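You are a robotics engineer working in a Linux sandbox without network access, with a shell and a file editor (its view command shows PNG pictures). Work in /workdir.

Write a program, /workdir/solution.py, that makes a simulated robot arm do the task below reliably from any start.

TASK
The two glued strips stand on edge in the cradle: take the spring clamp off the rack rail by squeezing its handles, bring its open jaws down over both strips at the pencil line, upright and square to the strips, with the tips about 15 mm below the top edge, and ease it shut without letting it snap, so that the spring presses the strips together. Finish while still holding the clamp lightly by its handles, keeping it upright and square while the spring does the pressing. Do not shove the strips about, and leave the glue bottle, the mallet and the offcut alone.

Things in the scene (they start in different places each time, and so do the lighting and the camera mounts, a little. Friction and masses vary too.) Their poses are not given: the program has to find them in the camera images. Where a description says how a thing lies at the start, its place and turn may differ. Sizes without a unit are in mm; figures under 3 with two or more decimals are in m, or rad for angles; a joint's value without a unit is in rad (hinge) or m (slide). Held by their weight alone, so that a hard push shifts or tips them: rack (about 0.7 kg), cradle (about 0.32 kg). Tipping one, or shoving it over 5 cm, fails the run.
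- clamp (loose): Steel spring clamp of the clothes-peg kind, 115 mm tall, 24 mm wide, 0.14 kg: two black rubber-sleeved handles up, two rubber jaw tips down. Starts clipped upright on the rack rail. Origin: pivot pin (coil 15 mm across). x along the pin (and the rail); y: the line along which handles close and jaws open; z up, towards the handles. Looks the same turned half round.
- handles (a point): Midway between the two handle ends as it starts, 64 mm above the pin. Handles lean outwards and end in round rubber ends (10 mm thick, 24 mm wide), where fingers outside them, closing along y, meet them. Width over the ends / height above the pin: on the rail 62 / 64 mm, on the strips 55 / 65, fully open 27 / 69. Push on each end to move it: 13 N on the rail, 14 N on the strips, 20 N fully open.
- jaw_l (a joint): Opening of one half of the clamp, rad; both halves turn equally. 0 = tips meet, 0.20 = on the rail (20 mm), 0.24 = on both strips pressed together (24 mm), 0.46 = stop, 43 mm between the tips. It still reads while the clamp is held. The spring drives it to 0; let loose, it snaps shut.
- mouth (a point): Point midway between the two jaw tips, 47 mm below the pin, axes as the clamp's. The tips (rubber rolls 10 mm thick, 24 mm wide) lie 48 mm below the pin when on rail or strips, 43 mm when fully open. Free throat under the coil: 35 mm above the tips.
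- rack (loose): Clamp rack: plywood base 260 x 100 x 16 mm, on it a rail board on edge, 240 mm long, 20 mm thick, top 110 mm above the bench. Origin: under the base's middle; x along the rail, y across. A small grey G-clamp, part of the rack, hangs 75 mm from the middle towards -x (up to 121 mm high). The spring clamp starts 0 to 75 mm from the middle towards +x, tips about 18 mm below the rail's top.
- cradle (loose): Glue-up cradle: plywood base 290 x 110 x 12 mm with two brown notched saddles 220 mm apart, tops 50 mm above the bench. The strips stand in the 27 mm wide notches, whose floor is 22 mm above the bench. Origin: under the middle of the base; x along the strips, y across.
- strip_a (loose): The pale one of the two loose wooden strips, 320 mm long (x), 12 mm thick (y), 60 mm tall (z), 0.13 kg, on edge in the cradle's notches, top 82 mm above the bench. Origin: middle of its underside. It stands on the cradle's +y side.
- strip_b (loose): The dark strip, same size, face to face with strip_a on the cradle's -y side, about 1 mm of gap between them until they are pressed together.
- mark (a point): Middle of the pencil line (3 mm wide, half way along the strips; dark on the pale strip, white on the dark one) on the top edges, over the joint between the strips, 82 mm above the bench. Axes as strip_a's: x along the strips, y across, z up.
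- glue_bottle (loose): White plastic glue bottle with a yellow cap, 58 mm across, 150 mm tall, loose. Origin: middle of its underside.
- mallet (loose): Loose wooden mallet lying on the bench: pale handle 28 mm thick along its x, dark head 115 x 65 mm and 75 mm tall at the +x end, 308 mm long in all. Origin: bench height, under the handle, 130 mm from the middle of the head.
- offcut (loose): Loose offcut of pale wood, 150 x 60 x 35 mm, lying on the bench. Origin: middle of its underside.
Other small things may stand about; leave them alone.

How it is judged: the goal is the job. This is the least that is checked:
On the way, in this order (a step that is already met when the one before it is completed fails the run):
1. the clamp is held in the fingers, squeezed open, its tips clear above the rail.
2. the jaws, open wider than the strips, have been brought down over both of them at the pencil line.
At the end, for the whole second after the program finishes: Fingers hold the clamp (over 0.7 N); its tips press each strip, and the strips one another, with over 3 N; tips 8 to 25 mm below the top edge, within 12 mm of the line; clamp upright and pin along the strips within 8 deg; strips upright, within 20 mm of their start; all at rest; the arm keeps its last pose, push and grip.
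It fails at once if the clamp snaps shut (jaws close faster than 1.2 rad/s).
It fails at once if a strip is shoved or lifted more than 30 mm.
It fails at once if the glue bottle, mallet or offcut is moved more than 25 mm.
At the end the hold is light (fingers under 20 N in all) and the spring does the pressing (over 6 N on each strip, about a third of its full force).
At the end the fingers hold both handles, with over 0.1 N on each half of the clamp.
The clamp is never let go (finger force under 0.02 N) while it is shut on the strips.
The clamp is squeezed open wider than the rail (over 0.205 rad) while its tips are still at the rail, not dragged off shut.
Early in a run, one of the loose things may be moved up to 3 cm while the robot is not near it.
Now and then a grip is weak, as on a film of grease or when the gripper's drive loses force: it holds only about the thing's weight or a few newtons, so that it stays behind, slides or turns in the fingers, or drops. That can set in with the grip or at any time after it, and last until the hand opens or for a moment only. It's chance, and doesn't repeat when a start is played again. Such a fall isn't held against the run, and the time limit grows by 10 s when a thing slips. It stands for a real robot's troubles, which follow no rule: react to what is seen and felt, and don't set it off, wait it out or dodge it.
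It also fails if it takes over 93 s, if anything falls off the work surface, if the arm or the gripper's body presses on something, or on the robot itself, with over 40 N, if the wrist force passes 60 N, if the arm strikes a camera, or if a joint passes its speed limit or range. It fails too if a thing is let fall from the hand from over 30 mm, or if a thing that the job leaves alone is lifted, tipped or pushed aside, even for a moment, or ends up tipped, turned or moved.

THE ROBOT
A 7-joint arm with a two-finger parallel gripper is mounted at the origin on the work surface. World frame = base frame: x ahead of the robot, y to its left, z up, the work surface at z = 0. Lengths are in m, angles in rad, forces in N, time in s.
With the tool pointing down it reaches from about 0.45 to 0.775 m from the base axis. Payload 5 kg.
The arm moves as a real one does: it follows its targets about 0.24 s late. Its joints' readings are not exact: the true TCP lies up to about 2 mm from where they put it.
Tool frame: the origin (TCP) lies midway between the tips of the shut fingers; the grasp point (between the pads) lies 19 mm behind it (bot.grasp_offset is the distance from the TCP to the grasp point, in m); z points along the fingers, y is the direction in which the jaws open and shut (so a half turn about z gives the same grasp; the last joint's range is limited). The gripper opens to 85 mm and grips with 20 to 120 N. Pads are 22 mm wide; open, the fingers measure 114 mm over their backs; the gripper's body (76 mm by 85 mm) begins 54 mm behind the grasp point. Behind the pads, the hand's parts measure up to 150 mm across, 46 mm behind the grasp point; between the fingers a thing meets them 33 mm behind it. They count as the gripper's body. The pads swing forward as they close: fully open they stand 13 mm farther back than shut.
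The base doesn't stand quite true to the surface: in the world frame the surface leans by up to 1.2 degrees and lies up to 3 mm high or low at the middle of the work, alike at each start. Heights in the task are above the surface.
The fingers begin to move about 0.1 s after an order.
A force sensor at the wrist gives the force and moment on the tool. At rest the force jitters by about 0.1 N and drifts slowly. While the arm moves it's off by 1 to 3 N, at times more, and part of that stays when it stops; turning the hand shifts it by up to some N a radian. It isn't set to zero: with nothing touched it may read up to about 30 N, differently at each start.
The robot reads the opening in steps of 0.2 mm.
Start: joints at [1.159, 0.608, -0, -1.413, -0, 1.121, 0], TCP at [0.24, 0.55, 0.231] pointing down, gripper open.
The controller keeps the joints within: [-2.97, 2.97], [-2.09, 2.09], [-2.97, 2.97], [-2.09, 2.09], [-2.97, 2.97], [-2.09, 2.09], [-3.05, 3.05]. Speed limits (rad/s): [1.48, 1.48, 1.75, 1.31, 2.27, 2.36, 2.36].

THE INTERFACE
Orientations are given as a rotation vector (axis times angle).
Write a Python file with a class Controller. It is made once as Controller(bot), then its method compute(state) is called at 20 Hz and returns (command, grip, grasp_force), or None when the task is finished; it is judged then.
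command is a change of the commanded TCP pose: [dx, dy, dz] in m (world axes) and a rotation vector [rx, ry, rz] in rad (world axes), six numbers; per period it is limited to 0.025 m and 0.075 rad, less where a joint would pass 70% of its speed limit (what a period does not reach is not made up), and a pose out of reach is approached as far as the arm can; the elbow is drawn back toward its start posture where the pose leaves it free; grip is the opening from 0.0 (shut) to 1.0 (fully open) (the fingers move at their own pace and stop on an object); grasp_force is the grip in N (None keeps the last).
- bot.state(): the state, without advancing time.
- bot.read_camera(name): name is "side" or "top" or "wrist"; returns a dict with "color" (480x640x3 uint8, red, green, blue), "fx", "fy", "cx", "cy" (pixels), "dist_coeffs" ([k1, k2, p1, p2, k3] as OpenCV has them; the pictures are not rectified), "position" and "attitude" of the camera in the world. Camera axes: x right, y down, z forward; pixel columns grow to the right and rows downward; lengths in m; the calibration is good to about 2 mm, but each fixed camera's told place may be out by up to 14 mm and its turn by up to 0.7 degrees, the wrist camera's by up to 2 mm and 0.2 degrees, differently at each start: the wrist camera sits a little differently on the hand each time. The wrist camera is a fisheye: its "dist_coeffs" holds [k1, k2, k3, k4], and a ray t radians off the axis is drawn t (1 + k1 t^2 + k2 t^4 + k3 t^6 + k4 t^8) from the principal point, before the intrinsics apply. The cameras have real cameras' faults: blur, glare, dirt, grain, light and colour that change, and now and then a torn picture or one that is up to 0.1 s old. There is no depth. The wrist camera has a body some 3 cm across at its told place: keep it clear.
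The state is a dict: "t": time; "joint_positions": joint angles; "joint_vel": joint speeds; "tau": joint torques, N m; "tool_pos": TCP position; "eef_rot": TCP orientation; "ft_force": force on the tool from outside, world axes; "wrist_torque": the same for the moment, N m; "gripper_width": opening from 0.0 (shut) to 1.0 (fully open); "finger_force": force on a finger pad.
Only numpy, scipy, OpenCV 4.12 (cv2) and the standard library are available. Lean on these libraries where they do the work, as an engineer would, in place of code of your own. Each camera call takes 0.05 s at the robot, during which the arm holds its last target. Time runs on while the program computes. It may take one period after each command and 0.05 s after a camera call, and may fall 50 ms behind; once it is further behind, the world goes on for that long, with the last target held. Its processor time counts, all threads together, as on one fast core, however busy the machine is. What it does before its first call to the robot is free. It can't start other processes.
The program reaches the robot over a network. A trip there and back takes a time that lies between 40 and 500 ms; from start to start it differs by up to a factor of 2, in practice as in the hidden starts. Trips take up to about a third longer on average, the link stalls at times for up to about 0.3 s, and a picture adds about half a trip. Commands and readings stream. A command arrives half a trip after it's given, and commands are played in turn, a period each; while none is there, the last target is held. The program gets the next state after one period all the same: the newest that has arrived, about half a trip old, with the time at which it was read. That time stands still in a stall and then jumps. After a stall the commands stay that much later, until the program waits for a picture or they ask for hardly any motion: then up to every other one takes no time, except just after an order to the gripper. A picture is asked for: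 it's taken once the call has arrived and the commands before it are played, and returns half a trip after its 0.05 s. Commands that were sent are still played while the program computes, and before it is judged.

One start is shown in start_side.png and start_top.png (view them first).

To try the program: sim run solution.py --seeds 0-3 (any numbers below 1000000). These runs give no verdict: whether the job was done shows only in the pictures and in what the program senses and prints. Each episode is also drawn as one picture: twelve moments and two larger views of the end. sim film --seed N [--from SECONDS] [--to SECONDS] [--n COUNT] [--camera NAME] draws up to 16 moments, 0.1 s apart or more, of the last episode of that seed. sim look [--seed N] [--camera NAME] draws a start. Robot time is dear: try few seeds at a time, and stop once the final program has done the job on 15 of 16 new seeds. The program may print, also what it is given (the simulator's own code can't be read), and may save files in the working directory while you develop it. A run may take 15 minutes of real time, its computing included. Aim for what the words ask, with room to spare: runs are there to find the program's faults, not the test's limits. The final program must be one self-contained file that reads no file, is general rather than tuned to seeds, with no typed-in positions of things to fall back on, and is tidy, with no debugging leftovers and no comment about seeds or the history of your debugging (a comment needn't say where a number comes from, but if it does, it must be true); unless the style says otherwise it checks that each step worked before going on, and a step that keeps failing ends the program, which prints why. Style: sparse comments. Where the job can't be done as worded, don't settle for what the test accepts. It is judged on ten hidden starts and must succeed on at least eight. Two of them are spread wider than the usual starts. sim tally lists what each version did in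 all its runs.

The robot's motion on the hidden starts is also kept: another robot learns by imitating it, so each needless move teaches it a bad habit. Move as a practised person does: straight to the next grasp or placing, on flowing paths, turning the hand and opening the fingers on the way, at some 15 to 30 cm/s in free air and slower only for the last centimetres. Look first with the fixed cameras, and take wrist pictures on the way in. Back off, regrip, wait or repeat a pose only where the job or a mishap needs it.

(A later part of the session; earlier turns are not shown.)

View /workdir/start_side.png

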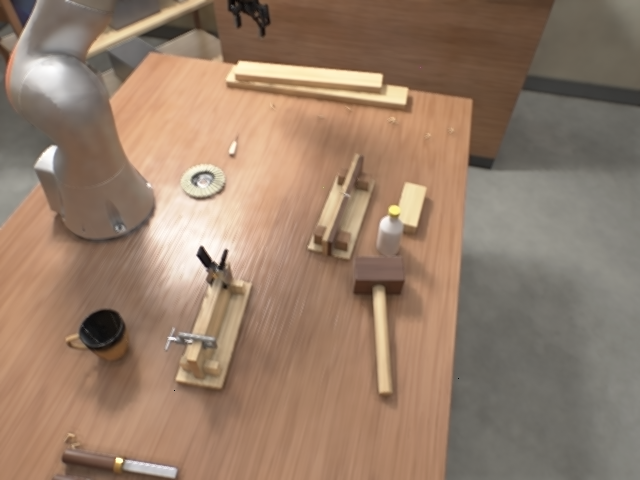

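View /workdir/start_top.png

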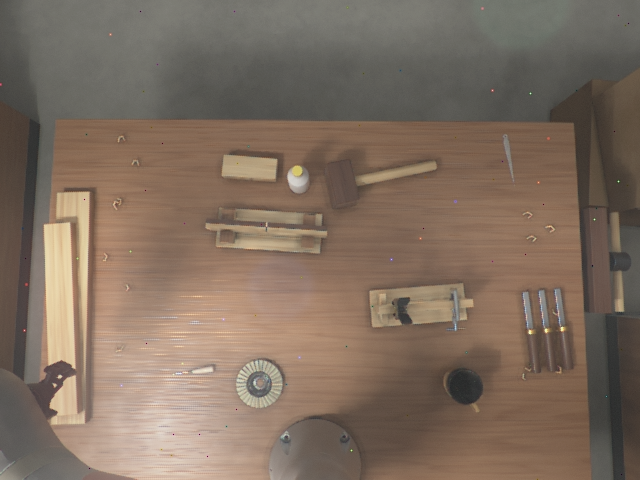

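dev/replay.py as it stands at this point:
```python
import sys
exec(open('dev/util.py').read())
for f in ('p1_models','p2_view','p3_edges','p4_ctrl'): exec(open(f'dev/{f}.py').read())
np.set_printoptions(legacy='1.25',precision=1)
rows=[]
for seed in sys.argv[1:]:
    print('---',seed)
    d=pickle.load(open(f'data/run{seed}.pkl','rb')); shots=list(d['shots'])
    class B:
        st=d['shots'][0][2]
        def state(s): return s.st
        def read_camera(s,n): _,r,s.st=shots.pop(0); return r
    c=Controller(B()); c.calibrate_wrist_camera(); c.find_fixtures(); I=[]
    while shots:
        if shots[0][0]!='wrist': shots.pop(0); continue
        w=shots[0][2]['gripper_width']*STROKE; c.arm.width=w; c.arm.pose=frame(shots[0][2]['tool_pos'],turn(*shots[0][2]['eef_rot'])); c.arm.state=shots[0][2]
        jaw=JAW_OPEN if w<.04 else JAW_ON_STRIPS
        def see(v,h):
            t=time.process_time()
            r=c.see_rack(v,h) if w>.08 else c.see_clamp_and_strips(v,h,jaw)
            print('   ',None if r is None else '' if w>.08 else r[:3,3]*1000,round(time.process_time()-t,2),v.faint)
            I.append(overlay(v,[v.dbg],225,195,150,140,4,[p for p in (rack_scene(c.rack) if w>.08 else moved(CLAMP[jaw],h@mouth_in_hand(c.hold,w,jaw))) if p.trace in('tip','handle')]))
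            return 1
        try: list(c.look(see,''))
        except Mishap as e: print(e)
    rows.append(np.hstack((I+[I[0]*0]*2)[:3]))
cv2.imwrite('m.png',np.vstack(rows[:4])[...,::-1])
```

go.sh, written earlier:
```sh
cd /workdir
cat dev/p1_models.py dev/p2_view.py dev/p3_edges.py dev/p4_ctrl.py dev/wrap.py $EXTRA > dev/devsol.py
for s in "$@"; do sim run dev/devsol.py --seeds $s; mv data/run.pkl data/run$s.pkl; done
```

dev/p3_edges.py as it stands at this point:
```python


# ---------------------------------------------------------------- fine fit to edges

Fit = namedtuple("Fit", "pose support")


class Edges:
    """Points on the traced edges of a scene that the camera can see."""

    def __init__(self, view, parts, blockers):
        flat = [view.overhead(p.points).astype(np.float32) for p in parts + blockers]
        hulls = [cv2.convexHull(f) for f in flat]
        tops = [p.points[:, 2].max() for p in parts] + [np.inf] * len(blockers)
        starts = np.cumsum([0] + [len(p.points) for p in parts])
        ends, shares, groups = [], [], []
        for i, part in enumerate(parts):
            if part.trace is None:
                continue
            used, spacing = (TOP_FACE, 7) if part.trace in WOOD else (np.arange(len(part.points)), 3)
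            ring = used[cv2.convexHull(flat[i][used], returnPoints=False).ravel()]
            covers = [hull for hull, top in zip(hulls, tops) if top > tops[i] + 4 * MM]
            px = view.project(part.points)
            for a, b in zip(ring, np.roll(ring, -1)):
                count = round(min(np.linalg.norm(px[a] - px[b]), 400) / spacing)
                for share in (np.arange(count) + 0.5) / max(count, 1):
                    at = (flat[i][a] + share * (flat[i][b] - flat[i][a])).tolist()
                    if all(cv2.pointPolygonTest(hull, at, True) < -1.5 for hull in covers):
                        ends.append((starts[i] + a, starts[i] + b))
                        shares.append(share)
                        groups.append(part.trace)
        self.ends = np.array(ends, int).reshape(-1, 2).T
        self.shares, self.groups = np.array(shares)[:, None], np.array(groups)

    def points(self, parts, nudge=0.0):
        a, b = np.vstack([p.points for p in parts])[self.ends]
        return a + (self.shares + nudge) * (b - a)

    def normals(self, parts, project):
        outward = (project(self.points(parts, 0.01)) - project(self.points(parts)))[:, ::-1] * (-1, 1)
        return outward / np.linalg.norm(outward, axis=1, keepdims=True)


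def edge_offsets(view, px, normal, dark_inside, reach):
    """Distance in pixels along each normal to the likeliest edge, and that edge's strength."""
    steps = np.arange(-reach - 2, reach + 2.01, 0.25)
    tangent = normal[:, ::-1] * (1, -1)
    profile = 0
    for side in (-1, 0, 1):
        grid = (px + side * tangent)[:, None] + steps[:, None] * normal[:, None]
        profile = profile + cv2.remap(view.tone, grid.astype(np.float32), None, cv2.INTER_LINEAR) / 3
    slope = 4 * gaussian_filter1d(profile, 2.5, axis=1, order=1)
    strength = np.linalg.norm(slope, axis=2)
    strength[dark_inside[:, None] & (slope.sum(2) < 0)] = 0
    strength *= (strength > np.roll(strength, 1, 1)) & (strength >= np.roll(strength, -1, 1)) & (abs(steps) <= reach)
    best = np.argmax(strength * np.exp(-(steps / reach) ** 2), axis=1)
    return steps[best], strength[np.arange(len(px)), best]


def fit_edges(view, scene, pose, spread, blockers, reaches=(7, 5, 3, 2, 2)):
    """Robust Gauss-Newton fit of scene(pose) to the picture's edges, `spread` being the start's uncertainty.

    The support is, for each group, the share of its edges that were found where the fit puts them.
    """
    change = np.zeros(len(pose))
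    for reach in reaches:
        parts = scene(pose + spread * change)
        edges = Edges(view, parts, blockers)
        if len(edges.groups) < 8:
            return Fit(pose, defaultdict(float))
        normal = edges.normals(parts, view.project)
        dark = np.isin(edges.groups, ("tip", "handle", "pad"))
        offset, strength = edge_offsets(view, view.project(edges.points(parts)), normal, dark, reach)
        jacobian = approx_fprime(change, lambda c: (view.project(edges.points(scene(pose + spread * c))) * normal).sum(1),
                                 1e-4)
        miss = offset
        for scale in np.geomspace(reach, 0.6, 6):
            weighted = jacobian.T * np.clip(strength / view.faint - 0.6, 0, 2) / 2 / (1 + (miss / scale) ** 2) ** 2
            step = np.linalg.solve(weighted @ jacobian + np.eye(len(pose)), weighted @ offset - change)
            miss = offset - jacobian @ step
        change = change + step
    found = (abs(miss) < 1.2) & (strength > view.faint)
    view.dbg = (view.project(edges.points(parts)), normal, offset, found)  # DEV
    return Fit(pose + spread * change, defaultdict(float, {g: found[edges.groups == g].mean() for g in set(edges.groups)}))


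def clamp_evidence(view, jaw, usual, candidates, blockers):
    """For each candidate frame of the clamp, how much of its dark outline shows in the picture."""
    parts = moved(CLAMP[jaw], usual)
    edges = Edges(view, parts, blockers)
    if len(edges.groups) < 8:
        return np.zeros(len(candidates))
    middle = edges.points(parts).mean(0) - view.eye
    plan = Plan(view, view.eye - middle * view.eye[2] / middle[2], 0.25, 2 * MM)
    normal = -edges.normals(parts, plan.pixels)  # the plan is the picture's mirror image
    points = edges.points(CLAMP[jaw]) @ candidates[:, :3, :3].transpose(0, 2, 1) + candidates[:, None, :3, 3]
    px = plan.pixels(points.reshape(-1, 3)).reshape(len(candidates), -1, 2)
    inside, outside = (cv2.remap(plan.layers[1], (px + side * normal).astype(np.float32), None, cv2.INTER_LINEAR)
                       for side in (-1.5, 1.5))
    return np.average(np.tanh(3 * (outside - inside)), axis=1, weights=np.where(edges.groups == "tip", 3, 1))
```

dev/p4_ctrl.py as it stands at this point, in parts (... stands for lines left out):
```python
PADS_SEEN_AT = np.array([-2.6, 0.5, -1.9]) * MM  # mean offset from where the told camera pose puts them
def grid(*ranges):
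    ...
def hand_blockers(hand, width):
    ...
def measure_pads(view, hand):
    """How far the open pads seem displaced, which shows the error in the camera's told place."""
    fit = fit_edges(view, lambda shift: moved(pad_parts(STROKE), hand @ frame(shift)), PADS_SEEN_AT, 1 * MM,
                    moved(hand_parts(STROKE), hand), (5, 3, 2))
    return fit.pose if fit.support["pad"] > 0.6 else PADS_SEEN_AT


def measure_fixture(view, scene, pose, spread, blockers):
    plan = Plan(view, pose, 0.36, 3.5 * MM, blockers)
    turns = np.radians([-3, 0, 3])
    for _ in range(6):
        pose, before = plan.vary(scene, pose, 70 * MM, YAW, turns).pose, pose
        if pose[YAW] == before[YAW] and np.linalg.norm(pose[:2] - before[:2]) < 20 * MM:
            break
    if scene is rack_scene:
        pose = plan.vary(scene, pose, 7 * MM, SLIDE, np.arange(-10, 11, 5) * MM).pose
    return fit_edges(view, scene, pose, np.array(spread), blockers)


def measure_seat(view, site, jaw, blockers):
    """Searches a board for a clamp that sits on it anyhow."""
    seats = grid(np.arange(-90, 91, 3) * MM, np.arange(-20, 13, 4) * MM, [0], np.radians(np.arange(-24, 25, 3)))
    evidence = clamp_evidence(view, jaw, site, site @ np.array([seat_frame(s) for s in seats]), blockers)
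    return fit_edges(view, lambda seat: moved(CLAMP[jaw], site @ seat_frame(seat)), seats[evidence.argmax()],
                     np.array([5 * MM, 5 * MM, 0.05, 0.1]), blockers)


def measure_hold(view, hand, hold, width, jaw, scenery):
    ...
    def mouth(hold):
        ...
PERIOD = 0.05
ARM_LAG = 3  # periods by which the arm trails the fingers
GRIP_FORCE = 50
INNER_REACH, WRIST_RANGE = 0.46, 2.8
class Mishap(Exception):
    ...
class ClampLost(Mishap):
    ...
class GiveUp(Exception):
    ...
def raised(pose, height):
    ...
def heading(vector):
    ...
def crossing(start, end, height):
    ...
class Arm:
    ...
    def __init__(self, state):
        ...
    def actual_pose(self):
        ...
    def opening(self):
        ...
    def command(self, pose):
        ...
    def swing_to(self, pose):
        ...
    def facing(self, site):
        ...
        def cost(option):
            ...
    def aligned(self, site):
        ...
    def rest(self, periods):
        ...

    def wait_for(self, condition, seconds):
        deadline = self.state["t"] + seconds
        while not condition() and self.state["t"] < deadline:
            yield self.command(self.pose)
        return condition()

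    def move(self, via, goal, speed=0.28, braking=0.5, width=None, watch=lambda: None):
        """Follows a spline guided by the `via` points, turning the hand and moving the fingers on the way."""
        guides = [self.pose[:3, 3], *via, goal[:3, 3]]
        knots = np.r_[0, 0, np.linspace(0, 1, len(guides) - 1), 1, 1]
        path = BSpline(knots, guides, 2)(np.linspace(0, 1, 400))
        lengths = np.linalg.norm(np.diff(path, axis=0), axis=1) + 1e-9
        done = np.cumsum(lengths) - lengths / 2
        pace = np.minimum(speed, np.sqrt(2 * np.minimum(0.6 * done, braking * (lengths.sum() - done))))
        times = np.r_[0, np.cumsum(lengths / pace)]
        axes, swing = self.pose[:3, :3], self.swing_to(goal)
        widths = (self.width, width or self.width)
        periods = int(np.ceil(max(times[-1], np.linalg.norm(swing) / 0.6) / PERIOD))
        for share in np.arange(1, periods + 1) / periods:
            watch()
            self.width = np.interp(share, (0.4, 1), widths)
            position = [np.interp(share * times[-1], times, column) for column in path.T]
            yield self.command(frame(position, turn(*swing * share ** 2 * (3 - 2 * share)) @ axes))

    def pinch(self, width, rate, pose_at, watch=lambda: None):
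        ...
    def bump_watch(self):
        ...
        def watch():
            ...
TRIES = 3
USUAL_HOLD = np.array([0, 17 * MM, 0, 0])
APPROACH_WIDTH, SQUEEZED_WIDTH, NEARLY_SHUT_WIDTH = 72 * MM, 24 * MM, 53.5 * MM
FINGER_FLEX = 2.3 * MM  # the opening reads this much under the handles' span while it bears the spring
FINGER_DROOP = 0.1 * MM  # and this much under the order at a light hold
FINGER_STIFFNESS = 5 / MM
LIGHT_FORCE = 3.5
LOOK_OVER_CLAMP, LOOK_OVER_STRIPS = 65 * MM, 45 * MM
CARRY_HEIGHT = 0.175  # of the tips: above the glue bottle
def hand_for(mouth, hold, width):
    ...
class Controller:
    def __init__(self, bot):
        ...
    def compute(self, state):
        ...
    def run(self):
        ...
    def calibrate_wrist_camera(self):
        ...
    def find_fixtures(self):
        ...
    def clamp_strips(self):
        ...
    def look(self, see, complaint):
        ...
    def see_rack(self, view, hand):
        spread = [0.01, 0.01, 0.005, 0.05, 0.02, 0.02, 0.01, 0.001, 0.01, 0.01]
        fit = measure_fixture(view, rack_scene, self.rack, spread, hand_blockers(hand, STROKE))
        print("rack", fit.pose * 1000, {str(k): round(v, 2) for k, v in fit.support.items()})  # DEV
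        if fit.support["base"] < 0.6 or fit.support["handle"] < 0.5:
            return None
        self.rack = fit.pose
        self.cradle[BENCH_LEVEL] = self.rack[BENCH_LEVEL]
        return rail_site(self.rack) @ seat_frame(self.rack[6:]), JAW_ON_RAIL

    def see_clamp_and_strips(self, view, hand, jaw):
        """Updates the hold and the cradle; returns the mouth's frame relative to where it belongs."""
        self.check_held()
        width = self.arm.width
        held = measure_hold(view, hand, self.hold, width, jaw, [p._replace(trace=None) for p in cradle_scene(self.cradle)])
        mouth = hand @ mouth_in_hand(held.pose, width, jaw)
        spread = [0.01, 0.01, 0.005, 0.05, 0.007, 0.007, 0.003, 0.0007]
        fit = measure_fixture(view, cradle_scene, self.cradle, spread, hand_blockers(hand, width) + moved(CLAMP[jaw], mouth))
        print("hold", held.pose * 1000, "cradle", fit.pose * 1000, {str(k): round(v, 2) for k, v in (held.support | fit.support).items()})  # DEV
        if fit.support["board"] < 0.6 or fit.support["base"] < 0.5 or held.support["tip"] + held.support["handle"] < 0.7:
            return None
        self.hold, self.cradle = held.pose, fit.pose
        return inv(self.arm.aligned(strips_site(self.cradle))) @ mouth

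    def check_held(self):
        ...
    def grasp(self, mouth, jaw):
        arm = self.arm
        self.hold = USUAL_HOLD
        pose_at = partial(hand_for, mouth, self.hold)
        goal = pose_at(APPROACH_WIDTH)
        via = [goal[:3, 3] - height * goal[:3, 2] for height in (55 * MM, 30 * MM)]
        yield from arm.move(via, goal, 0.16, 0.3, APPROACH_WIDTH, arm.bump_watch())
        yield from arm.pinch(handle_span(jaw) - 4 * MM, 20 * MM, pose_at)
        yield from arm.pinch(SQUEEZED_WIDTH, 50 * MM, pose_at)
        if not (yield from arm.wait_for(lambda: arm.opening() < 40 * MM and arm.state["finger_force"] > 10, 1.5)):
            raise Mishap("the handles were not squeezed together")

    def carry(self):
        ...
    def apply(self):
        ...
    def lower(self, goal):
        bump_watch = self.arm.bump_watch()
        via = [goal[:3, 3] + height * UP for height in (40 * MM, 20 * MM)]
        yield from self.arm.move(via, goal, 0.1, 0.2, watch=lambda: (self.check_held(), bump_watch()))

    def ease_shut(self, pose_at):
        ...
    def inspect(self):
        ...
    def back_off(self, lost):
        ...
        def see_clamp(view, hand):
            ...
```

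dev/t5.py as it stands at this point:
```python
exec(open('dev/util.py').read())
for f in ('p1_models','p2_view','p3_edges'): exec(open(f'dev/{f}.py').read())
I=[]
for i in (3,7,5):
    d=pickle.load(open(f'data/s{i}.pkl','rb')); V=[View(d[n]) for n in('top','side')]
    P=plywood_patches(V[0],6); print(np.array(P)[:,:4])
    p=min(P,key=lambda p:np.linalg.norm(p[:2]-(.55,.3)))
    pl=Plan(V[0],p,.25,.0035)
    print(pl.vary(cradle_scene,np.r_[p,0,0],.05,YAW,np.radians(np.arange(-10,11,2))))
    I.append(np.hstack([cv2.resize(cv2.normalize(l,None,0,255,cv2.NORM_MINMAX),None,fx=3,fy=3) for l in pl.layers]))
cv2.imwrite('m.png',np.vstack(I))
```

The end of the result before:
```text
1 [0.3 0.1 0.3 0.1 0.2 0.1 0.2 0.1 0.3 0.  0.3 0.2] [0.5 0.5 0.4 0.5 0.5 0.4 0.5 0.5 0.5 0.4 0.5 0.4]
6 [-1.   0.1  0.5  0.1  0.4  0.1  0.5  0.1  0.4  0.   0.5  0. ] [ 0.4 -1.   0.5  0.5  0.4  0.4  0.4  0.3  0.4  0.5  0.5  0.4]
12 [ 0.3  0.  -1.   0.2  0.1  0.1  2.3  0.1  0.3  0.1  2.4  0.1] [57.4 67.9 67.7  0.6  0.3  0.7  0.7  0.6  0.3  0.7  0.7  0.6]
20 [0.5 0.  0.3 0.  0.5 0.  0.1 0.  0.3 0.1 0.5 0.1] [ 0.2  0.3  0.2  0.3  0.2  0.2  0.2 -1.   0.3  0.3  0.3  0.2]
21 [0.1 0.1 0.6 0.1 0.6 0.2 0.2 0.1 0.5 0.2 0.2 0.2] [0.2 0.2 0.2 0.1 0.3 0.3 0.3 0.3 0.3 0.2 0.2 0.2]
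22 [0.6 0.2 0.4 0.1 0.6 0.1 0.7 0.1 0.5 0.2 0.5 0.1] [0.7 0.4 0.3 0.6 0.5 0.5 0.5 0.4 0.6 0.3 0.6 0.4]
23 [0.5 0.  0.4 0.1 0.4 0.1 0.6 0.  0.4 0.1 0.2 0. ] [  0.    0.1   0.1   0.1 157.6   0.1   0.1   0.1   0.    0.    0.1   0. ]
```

```bash
cd /workdir; python3 - <<'E'
exec(open('/workdir/dev/ed.py').read())
rep('p3_edges','groups.append(part.trace)','groups.append("end" if part.trace in WOOD and CUBE[a, 0] == CUBE[b, 0] else part.trace)')
s=open('/workdir/dev/p4_ctrl.py').read()
a=s.index('def measure_fixture'); b=s.index('def measure_seat')
s=s[:a]+'''def measure_fixture(view, scene, guess, spread, needed, blockers):
    """The first pose near the guess whose edges have the needed support, or None."""
    plan = Plan(view, guess, 0.36, 3.5 * MM, blockers)
    for turns, shifts in (((-3, 0, 3), [0]), (range(-24, 25, 3), sorted(range(-84, 85, 12), key=abs))):
        pose = plan.vary(scene, guess, 70 * MM, YAW, np.radians(turns)).pose
        if scene is rack_scene:
            pose = plan.vary(scene, pose, 28 * MM, SLIDE, np.arange(-30, 31, 6) * MM).pose
        pose = plan.vary(scene, pose, 14 * MM, YAW, np.radians([-2, 0, 2])).pose
        for shift in shifts:
            start = altered(pose, [0, 1], shift * MM * fixture_frame(pose)[:2, 0])
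            fit = fit_edges(view, scene, start, np.array(spread), blockers)
            print("  fit", fit.pose * 1000, {str(k): round(v, 2) for k, v in sorted(fit.support.items())})  # DEV
            if all(fit.support[group] > share for group, share in needed.items()):
                return fit.pose
    return None


'''+s[b:]
a=s.index('        fit = measure_fixture(view, rack_scene'); b=s.index('        self.cradle[BENCH_LEVEL] =')
s=s[:a]+'''        needed = {"base": 0.6, "end": 0.5, "handle": 0.55}
        rack = measure_fixture(view, rack_scene, self.rack, spread, needed, hand_blockers(hand, STROKE))
        if rack is None:
            return None
        self.rack = rack
'''+s[b:]
a=s.index('        held = measure_hold('); b=s.index('        return inv(self.arm.aligned')
s=s[:a]+'''        scenery = [part._replace(trace=None) for part in cradle_scene(self.cradle)]
        held = measure_hold(view, hand, self.hold, width, jaw, scenery)
        print("  hold", held.pose * 1000, {str(k): round(v, 2) for k, v in sorted(held.support.items())})  # DEV
        mouth = hand @ mouth_in_hand(held.pose, width, jaw)
        spread = [0.01, 0.01, 0.005, 0.05, 0.007, 0.007, 0.003, 0.0007]
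        needed = {"base": 0.5, "board": 0.6, "end": 0.65}
        blockers = hand_blockers(hand, width) + moved(CLAMP[jaw], mouth)
        cradle = measure_fixture(view, cradle_scene, self.cradle, spread, needed, blockers)
        if cradle is None or held.support["tip"] + held.support["handle"] < 0.6:
            return None
        self.hold, self.cradle = held.pose, cradle
'''+s[b:]
open('/workdir/dev/p4_ctrl.py','w').write(s)
E
python3 dev/t9.py 1 6 12 20 21 22 23;  python3 dev/replay.py 1 6 12 20 21 22 23 | grep -E "fit"
```

```text
1 [0.  0.1 0.2 2.6 0.  0.1 0.1 0.2 2.3 0.  0.  0. ] [0.5 0.5 0.5 0.5 0.5 0.6 0.5 0.4 0.5 0.5 0.3 0.6]
6 [-1.   0.1  0.1  0.1  3.   4.6  0.1  0.1  0.1 -1.   0.1  0.1] [0.3 0.4 0.3 0.4 0.3 0.3 0.4 0.3 0.4 0.4 0.4 0.4]
12 [  0.1   0.1 145.2   0.1  -1.    0.1   0.1   0.1   0.1   0.    0.1   0.2] [ 0.5  0.6 65.8  0.7  0.5  0.6  0.6  0.5  3.   0.5  0.6  0.1]
20 [0.  0.  4.2 0.  0.  0.  0.  0.1 0.3 0.1 0.1 0. ] [0.2 0.2 0.1 0.  0.2 0.2 0.1 0.2 0.2 0.2 0.1 0.1]
21 [ 0.1  0.1 -1.   0.1  0.2  0.4  0.3  0.  -1.   0.2  0.3  0.1] [0.1 0.2 0.1 0.3 0.1 0.3 0.3 0.3 0.4 0.4 0.3 0.3]
22 [0.2 0.1 0.2 0.1 0.1 0.1 0.1 0.1 0.1 0.2 0.2 0.1] [0.5 0.7 0.6 0.8 0.6 0.6 0.7 0.7 0.6 0.7 0.6 0.6]
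23 [ 0.  -1.   0.1  0.1 -1.   0.   0.1  0.   0.5 -1.   0.1  2.2] [0.1 0.  0.1 0.  0.1 0.7 0.1 0.  0.  0.1 0.1 0.1]
  fit [ 594.2 -218.    -2.3 1929.3   -6.6  -16.8   30.3    0.3   -8.7    4.6] {'base': 1.0, 'board': 0.97, 'end': 1.0, 'handle': 0.9, 'tip': 1.0}
  fit [ 609.8  288.2   -5.3 1451.4   -7.5  -20.9    0.4    0.5] {'base': 1.0, 'board': 0.98, 'end': 1.0}
  fit [ 609.9  288.5   -7.  1452.7   -6.8  -22.2    0.6    0.7] {'base': 1.0, 'board': 0.9, 'end': 1.0}
  fit [ 425.8  320.1   -7.6 1469.4   -5.5  -20.2   15.4    0.3    0.1    1.9] {'base': 1.0, 'board': 0.92, 'end': 1.0, 'handle': 0.9, 'tip': 1.0}
  fit [ 636.2 -229.9   -2.2 1051.1   -6.   -23.4    0.1    0.4] {'base': 1.0, 'board': 0.86, 'end': 0.92, 'line': 1.0}
  fit [ 636.4 -229.6   -2.7 1051.8   -8.1  -25.2    0.7    0.6] {'base': 1.0, 'board': 0.86, 'end': 1.0}
  fit [ 434.2 -194.5   -4.6 1313.3   -6.8  -22.    68.2    0.    -1.4    2.6] {'base': 0.97, 'board': 0.82, 'end': 0.67, 'handle': 0.91, 'tip': 1.0}
  fit [ 559.7  310.7   -6.9 1420.5   -6.9  -24.4    0.1    0.3] {'base': 1.0, 'board': 0.97, 'end': 0.92, 'line': 1.0}
  fit [ 559.7  310.8   -8.  1419.7   -6.4  -25.3    0.6    0.3] {'base': 1.0, 'board': 0.92, 'end': 1.0}
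  fit [ 450.9 -207.9   -5.2 1587.5  -10.2  -19.7   -0.3    0.2   -1.     1.8] {'base': 1.0, 'board': 0.93, 'end': 1.0, 'handle': 0.94, 'tip': 1.0}
  fit [ 490.6  274.    -7.7 2180.1   -8.1  -22.2    0.1    0.4] {'base': 1.0, 'board': 0.93, 'end': 1.0, 'line': 1.0}
  fit [ 490.2  274.5   -9.2 2181.3   -7.7  -23.3    0.6    0.5] {'base': 1.0, 'board': 0.95, 'end': 1.0}
  fit [ 572.3  232.    -5.3 1241.4   -6.   -26.2   13.3    0.2    1.8    0.4] {'base': 1.0, 'board': 0.95, 'end': 0.88, 'handle': 0.82, 'tip': 1.0}
  fit [ 482.6 -140.7   -6.9  895.8   -7.2  -27.5    0.3    0.2] {'base': 1.0, 'board': 0.86, 'end': 0.92}
  fit [ 482.4 -140.6   -7.5  896.1   -8.7  -29.5    0.8    0.5] {'base': 1.0, 'board': 0.91, 'end': 1.0}
  fit [ 576.2  -54.3   -3.9 1694.5   -4.6  -21.3    7.     0.4    2.2    0.4] {'base': 1.0, 'board': 0.95, 'end': 1.0, 'handle': 0.94, 'tip': 1.0}
  fit [ 562.3  327.7   -7.6 2312.7   -3.3  -22.5   -0.4    0.2] {'base': 1.0, 'board': 0.98, 'end': 0.92, 'line': 1.0}
  fit [ 561.8  327.9   -8.9 2313.7   -3.3  -23.4    0.5    0.2] {'base': 1.0, 'board': 0.92, 'end': 1.0}
  fit [ 516.9  164.9   -4.3 1258.2   -8.1  -22.5   50.1    0.2   -1.     2.8] {'base': 1.0, 'board': 0.76, 'end': 0.88, 'handle': 0.98, 'tip': 1.0}
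  fit [ 500.2 -213.    -3.8 1670.4   -7.8  -23.8    0.2    0.2] {'base': 1.0, 'board': 0.96, 'end': 1.0, 'line': 0.9}
  fit [ 500.1 -212.7   -4.3 1670.3   -7.9  -25.1    0.2    0.3] {'base': 1.0, 'board': 0.95, 'end': 1.0}
```

```bash
cd /workdir; python3 - <<'E'
exec(open('/workdir/dev/ed.py').read())
s=open('/workdir/dev/p4_ctrl.py').read()
a=s.index('def measure_fixture'); b=s.index('def measure_seat')
s=s[:a]+'''def measure_fixture(view, scene, guess, spread, groups, blockers):
    """The pose near the guess at which these groups of edges show, or None. Widens the search only if need be."""
    plan = Plan(view, guess, 0.36, 4 * MM, blockers)
    matches = [Match(0.68, None)]
    for turns, shifts in (((-3, 0, 3), [0]), (range(-24, 25, 3), sorted(range(-70, 71, 14), key=abs))):
        pose = plan.vary(scene, guess, 70 * MM, YAW, np.radians(turns)).pose
        if scene is rack_scene:
            pose = plan.vary(scene, pose, 60 * MM, SLIDE, np.arange(3, 76, 9) * MM - pose[SLIDE]).pose
        pose = plan.vary(scene, pose, 16 * MM, YAW, np.radians([-2, 0, 2])).pose
        for shift in shifts:
            start = altered(pose, [0, 1], shift * MM * fixture_frame(pose)[:2, 0])
            fit = fit_edges(view, scene, start, np.array(spread), blockers)
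            print("  fit", fit.pose * 1000, {str(k): round(v, 2) for k, v in sorted(fit.support.items())})  # DEV
            matches.append(Match(np.mean([fit.support[group] for group in groups]), fit.pose))
            if matches[-1].score > 0.83:
                return fit.pose
    return best_of(matches).pose


'''+s[b:]
open('/workdir/dev/p4_ctrl.py','w').write(s)
rep('p4_ctrl','        needed = {"base": 0.6, "end": 0.5, "handle": 0.55}\n','')
rep('p4_ctrl','        needed = {"base": 0.5, "board": 0.6, "end": 0.65}\n','')
rep('p4_ctrl','spread, needed, hand_b','spread, ("base", "end", "handle"), hand_b')
rep('p4_ctrl','spread, needed, blockers','spread, ("base", "end", "board"), blockers')
rep('p3_edges','reaches=(7, 5, 3, 2, 2)','reaches=(7, 6, 4, 3, 2)')
rep('p4_ctrl','braking=0.5, width=None, watch=lambda: None):','braking=0.5, turned_by=0.9, width=None, watch=lambda: None):')
rep('p4_ctrl','np.linalg.norm(swing) / 0.6)','np.linalg.norm(swing) / (0.65 * turned_by))')
rep('p4_ctrl','''            yield self.command(frame(position, turn(*swing * share ** 2 * (3 - 2 * share)) @ axes))''','''            turned = np.sin(min(share / turned_by, 1) * np.pi / 2) ** 2
            yield self.command(frame(position, turn(*swing * turned) @ axes))''')
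rep('p4_ctrl','0.16, 0.3, APPROACH_WIDTH, arm.bump_watch())','speed=0.16, braking=0.3, turned_by=0.6, width=APPROACH_WIDTH, watch=arm.bump_watch())')
rep('p4_ctrl','goal, 0.1, 0.2, watch','goal, speed=0.12, braking=0.2, turned_by=0.5, watch')
E
python3 dev/t9.py 1 6 12 20 21 22 23;  python3 dev/replay.py 6 12 | grep -v -E "look|surv"
```

```text
1 [0.1 0.1 0.1 0.2 0.  0.1 0.  0.  0.1 0.1 0.3 0. ] [0.5 0.5 0.6 0.5 0.5 0.8 0.5 0.5 0.6 0.6 0.5 0.8]
6 [ 0.3  0.1  0.1  0.1 -1.  -1.   0.1  0.1  0.1  0.1  0.1  0.1] [0.3 0.3 0.4 0.4 0.3 0.4 0.3 0.4 0.3 0.4 0.4 0.3]
12 [ 0.2  0.1 67.2 -1.   0.2  0.2  0.1  0.1  0.1  0.2  0.1  0.1] [0.6 0.4 0.6 0.5 0.6 0.6 0.5 0.5 0.5 0.5 0.5 0.5]
20 [0.1 0.1 0.1 0.1 0.1 0.1 0.1 0.  0.  0.1 0.1 0.1] [0.3 0.4 0.3 0.2 0.3 0.3 0.3 0.3 0.4 0.4 0.4 0.3]
21 [ 0.1  0.4 -1.   0.2  0.2  0.3  0.1  0.3 -1.   0.3  0.2  0.2] [0.4 0.4 0.2 0.3 0.3 0.3 0.5 0.3 0.4 0.3 0.3 0.3]
22 [0.3 0.1 0.1 0.2 0.1 0.2 0.3 0.3 0.1 0.2 0.1 0.2] [0.4 0.4 0.7 0.4 0.5 0.7 0.6 0.7 0.3 0.4 0.4 0.8]
23 [ 0.1  0.2  0.1  0.  -1.   0.1  0.   0.1  0.2 -1.   0.1  0.1] [0.1 0.1 0.1 0.2 0.1 0.1 0.8 0.2 0.1 0.1 0.1 0.1]
--- 6
  fit [ 425.7  320.1   -7.7 1469.8   -5.5  -20.    15.4    0.3    0.2    1.8] {'base': 1.0, 'board': 0.92, 'end': 1.0, 'handle': 0.91, 'tip': 1.0}
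     0.15 0.3173781
  hold [-0.2 17.2 -7.3  5.3] {'handle': 0.8, 'tip': 1.0}
  fit [ 636.1 -229.9   -2.1 1050.9   -6.   -23.2    0.1    0.3] {'base': 1.0, 'board': 0.87, 'end': 0.92, 'line': 1.0}
    [-6.8  1.  41.5] 0.13 0.47487304
  hold [-0.4 16.5  3.7  4.8] {'handle': 0.75, 'tip': 1.0}
  fit [ 636.4 -229.6   -2.7 1051.8   -8.2  -25.1    0.7    0.7] {'base': 1.0, 'board': 0.85, 'end': 1.0}
    [-1.3  0.  -0.3] 0.14 0.4900183
--- 12
  fit [ 434.2 -194.5   -4.4 1313.7   -8.   -21.1   67.9    0.    -1.6    2.8] {'base': 0.97, 'board': 0.82, 'end': 0.67, 'handle': 0.91, 'tip': 1.0}
     0.16 0.20682718
  hold [-0.1 16.1  2.8  2.1] {'handle': 0.51, 'tip': 1.0}
  fit [ 559.7  310.7   -6.9 1420.4   -8.1  -23.7    0.2    0.3] {'base': 1.0, 'board': 0.97, 'end': 0.92, 'line': 1.0}
    [ 7.3  1.7 48.1] 0.14 0.15993911
  hold [-0.1 16.4 30.   1.6] {'handle': 0.62, 'tip': 1.0}
  fit [ 559.7  310.8   -7.6 1420.    -7.4  -24.5    0.5    0.4] {'base': 1.0, 'board': 0.92, 'end': 1.0}
    [-0.4  1.3  0.3] 0.15 0.15
```

```bash
cd /workdir; python3 - <<'E'
exec(open('/workdir/dev/ed.py').read())
rep('p4_ctrl','''    for turns, shifts in (((-3, 0, 3), [0]), (range(-24, 25, 3), sorted(range(-70, 71, 14), key=abs))):
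        pose = plan.vary(scene, guess, 70 * MM, YAW, np.radians(turns)).pose
''','''    places = np.array([-45, 0, 45]) * MM
    near = grid([0], [0], np.radians([-3, 0, 3])), 60 * MM, [0]
    wide = grid(places, places, np.radians(range(-20, 21, 5))), 32 * MM, sorted(range(-70, 71, 14), key=abs)
    for changes, reach, shifts in (near, wide):
        pose = plan.vary(scene, guess, reach, [0, 1, YAW], changes).pose
''')
E
python3 dev/t9.py 1 6 12 20 21 22 23
cat > dev/pace.py <<'E'
import numpy as np
class Controller:
    def __init__(s,bot): s.k=0; s.l=[]
    def compute(s,st):
        s.k+=1; s.l.append((round(st['t'],2),round(st['gripper_width']*85,1)))
        if s.k>50: print(s.l); return None
        return np.zeros(6),(0.3 if s.k<22 else 1.),50
E
sim run dev/pace.py --seeds 0 | head -4; bash dev/go.sh 24 25 26 27 | grep -v -E "^1 run|drawn|printed"
```

```text
1 [0.1 0.1 0.1 0.  0.  0.1 0.1 0.  0.1 0.1 0.1 0. ] [0.5 0.5 0.6 0.5 0.5 0.8 0.5 0.5 0.6 0.6 0.5 0.8]
6 [0.3 0.1 0.1 0.1 0.2 0.1 0.1 0.1 0.1 0.  0.1 0.1] [0.3 0.4 0.4 0.4 0.3 0.4 0.3 0.4 0.3 0.4 0.4 0.3]
12 [2.  0.1 0.1 0.2 0.2 0.2 0.1 0.1 0.1 0.2 0.1 0.1] [0.6 0.5 0.4 0.5 0.5 0.6 0.5 0.5 0.5 0.5 0.5 0.5]
20 [0.1 0.1 0.1 0.  0.1 0.1 0.1 0.  0.  0.1 0.1 0.1] [0.3 0.4 0.3 0.2 0.3 0.3 0.3 0.3 0.4 0.3 0.4 0.3]
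21 [0.1 0.4 0.3 0.2 0.3 0.2 0.2 0.3 0.4 0.3 0.2 0.2] [0.4 0.4 0.2 0.3 0.4 0.3 0.5 0.3 0.4 0.3 0.3 0.3]
22 [0.3 0.1 0.1 0.2 0.1 0.1 0.3 0.3 0.1 0.2 0.1 0.2] [0.4 0.4 0.7 0.4 0.5 0.7 0.6 0.7 0.3 0.5 0.4 0.8]
23 [0.1 0.1 0.1 0.1 0.  0.1 0.1 0.  0.1 0.1 0.1 0. ] [0.1 0.1 0.1 0.1 0.1 0.1 0.8 0.2 0.1 0.1 0.1 0.1]
seed 0: ran (3.97 s)
  peaks (forces smoothed over 0.04 s; joint_speed as a share of its limit): {'wrist_N': 0.08, 'joint_speed': 0.0}
  printed:
    [(0.0, 85.0), (0.0, 85.0), (0.0, 85.0), (0.0, 85.0), (0.04, 85.0), (0.1, 85.0), (0.15, 85.0), (0.2, 85.0), (0.24, 85.0), (0.3, 80.6), (0.35, 74.0), (0.39, 68.2), (0.44, 61.2), (0.5, 52.5), (0.54, 46.3), (0.59, 38.5), (0.65, 29.4), (0.69, 25.7), (0.75, 25.4), (0.8, 25.4), (0.84, 25.4), (0.9, 25.4), (0.95, 25.4), (1.0, 25.4), (1.05, 25.4), (1.1, 25.4), (1.15, 25.4), (1.2, 25.4), (1.25, 25.4), (1.3, 25.4), (1.35, 29.1), (1.39, 35.0), (1.45, 43.7), (1.5, 51.0), (1.55, 58.3), (1.6, 65.6), (1.65, 72.5), (1.69, 78.1), (1.75, 84.5), (1.8, 85.0), (1.85, 85.0), (1.89, 85.0), (1.95, 85.0), (2.0, 85.0), (2.05, 85.0), (2.1, 85.0), (2.15, 85.0), (2.19, 85.0), (2.24, 85.0), (2.3, 85.0), (2.35, 85.0)]
seed 24: ran (17.82 s, 2.57 s of it while the program computed)
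  peaks (forces smoothed over 0.04 s; joint_speed as a share of its limit): {'wrist_N': 3.1, 'joint_speed': 0.5}
    survey 0.7496547847986221 0.7813220024108887 [ 450.   -130.68    0.   1570.8     0.      0.     24.      0.      0.      0.  ] [454.32 211.68   0.   890.12   0.     0.     0.     0.  ]
    look 5.3417 [-0.04 -0.84 -0.07]
      fit [ 460.74 -148.61   -5.72 1576.16   -7.07  -19.22   23.29    0.02   -3.3     3.36] {'base': 1.0, 'board': 0.84, 'end': 0.85, 'handle': 0.93, 'tip': 1.0}
    look 10.6583 [ 0.04  0.13 -0.72]
      hold [-0.14 16.65 -4.78  0.81] {'handle': 0.76, 'tip': 1.0}
      fit [415.87 223.8  -10.25 891.52  -6.27 -18.44   0.04  -0.19] {'base': 0.52, 'board': 0.39, 'end': 0.42}
      fit [466.51 197.93  -7.54 883.28  -9.12 -21.23  -0.32   0.34] {'base': 1.0, 'board': 0.78, 'end': 1.0, 'line': 1.0}
    look 15.5417 [-0.01 -0.01 -0.02]
      hold [-0.29 15.77  9.03 -2.76] {'handle': 0.78, 'tip': 1.0}
      fit [456.63 185.36  -8.37 888.11 -11.67 -25.83  -0.32   0.99] {'base': 1.0, 'board': 0.89, 'end': 0.54}
      fit [456.63 185.36  -8.37 888.11 -11.67 -25.83  -0.32   0.99] {'base': 1.0, 'board': 0.89, 'end': 0.54}
      fit [443.72 169.55  -8.46 887.81 -11.73 -25.79   0.04   0.98] {'base': 1.0, 'board': 0.86, 'end': 0.54, 'line': 1.0}
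      fit [466.49 197.47  -7.87 888.58 -11.2  -25.78   0.11   0.97] {'base': 1.0, 'board': 0.89, 'end': 1.0}
    Done: tips 15.7 mm below the edge and 0.3 mm from the line, 0.7 deg askew, 2.8 N a finger at 56.3 mm.
seed 25: ran (15.67 s, 1.17 s of it while the program computed)
  peaks (forces smoothed over 0.04 s; joint_speed as a share of its limit): {'wrist_N': 3.14, 'joint_speed': 0.38}
    survey 0.6159816086292267 0.7043754905462265 [ 513.    256.67    0.   1500.98    0.      0.     57.      0.      0.      0.  ] [ 445.33 -180.35    0.   1762.78    0.      0.      0.      0.  ]
    look 4.0833 [ 0.58 -0.51 -0.11]
      fit [ 527.86  264.5    -5.62 1464.59   -4.71  -20.27   58.43    0.21   -4.36    0.11] {'base': 1.0, 'board': 1.0, 'end': 1.0, 'handle': 0.85, 'tip': 1.0}
    look 10.0 [ 0.01 -0.15 -0.72]
      hold [-0.29 16.09  3.07  0.45] {'handle': 0.74, 'tip': 1.0}
      fit [ 453.66 -181.12   -5.98 1760.21   -5.37  -20.82   -0.07    0.02] {'base': 1.0, 'board': 0.95, 'end': 1.0, 'line': 0.88}
    look 14.1083 [ 0.    0.01 -0.02]
      hold [-0.33 16.93 33.62 -5.71] {'handle': 0.76, 'tip': 1.0}
      fit [ 453.75 -180.59   -7.73 1763.49   -5.53  -22.72    0.43    0.23] {'base': 1.0, 'board': 0.91, 'end': 1.0}
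    Done: tips 12.5 mm below the edge and 0.4 mm from the line, 1.0 deg askew, 3.2 N a finger at 56.3 mm.
seed 26: ran (16.81 s, 1.33 s of it while the program computed)
  peaks (forces smoothed over 0.04 s; joint_speed as a share of its limit): {'wrist_N': 3.33, 'joint_speed': 0.44}
    survey 0.5649198591709137 0.7089674770832062 [ 414.    126.      0.   1745.33    0.      0.     57.      0.      0.      0.  ] [ 486.   -270.35    0.   1413.72    0.      0.      0.      0.  ]
    look 4.7583 [ 0.29 -0.72 -0.11]
      fit [ 431.58  116.69   -6.29 1737.3    -2.    -20.43   63.08    0.22   -4.33    4.34] {'base': 1.0, 'board': 1.0, 'end': 0.93, 'handle': 0.96, 'tip': 1.0}
    look 10.6083 [ 0.07 -0.15 -0.7 ]
      hold [-0.08 16.33  0.3   4.08] {'handle': 0.73, 'tip': 0.92}
      fit [ 508.11 -279.1    -6.21 1405.12   -2.62  -20.98    0.72    0.08] {'base': 1.0, 'board': 0.96, 'end': 1.0}
    look 15.2 [ 0.01  0.   -0.01]
      hold [-0.41 15.75 18.54 -0.33] {'handle': 0.83, 'tip': 1.0}
      fit [ 508.21 -278.55   -6.86 1404.51   -3.65  -23.74    0.86    0.44] {'base': 1.0, 'board': 0.94, 'end': 1.0}
    Done: tips 15.1 mm below the edge and 0.6 mm from the line, 0.7 deg askew, 2.7 N a finger at 56.3 mm.
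seed 27: ran (17.79 s, 1.13 s of it while the program computed)
  peaks (forces smoothed over 0.04 s; joint_speed as a share of its limit): {'wrist_N': 2.83, 'joint_speed': 0.41}
    survey 0.7413854598999023 0.7057770639657974 [ 544.67 -166.67    0.   1431.17    0.      0.     18.      0.      0.      0.  ] [ 616.67  301.67    0.   1762.78    0.      0.      0.      0.  ]
    look 5.875 [ 0.33 -0.8  -0.05]
      fit [ 542.91 -160.07   -3.61 1428.59   -6.64  -24.25   19.32    0.11    0.21    1.63] {'base': 1.0, 'board': 0.98, 'end': 1.0, 'handle': 0.98, 'tip': 1.0}
    look 11.6583 [ 0.07  0.16 -0.68]
      hold [-0.08 16.6  -9.09  0.07] {'handle': 0.8, 'tip': 0.83}
      fit [ 615.18  311.39   -7.22 1760.1    -5.55  -25.98   -0.64    0.16] {'base': 1.0, 'board': 0.83, 'end': 1.0, 'line': 1.0}
    look 16.1833 [ 0.01  0.   -0.01]
      hold [-0.47 15.81  5.06  1.89] {'handle': 0.74, 'tip': 1.0}
      fit [ 614.95  311.73   -9.15 1759.39   -5.06  -29.79    0.55    0.63] {'base': 1.0, 'board': 0.86, 'end': 1.0}
    Done: tips 14.0 mm below the edge and 2.2 mm from the line, 0.6 deg askew, 2.7 N a finger at 56.3 mm.
```

```bash
cd /workdir; cat > dev/t5.py <<'E'
exec(open('dev/util.py').read())
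for f in ('p1_models','p2_view','p3_edges','p4_ctrl'): exec(open(f'dev/{f}.py').read())
I=[]
for i in (24,12):
    n,sh,st=pickle.load(open(f'data/run{i}.pkl','rb'))['shots'][-2]; v=View(sh,True); h=frame(st['tool_pos'],turn(*st['eef_rot']))
    pl=Plan(v,st['tool_pos'],.3,.004,hand_blockers(h,.024)+moved(CLAMP[JAW_OPEN],h@mouth_in_hand(USUAL_HOLD,.024,JAW_OPEN)))
    I.append(np.hstack([sh['color'][:450,100:540,::-1]]+[cv2.resize(cv2.normalize(l,None,0,255,cv2.NORM_MINMAX),(450,450)).astype(np.uint8)[...,None].repeat(3,2) for l in pl.layers]))
cv2.imwrite('m.png',np.vstack(I))
E
python3 dev/t5.py
```

View /workdir/m.png

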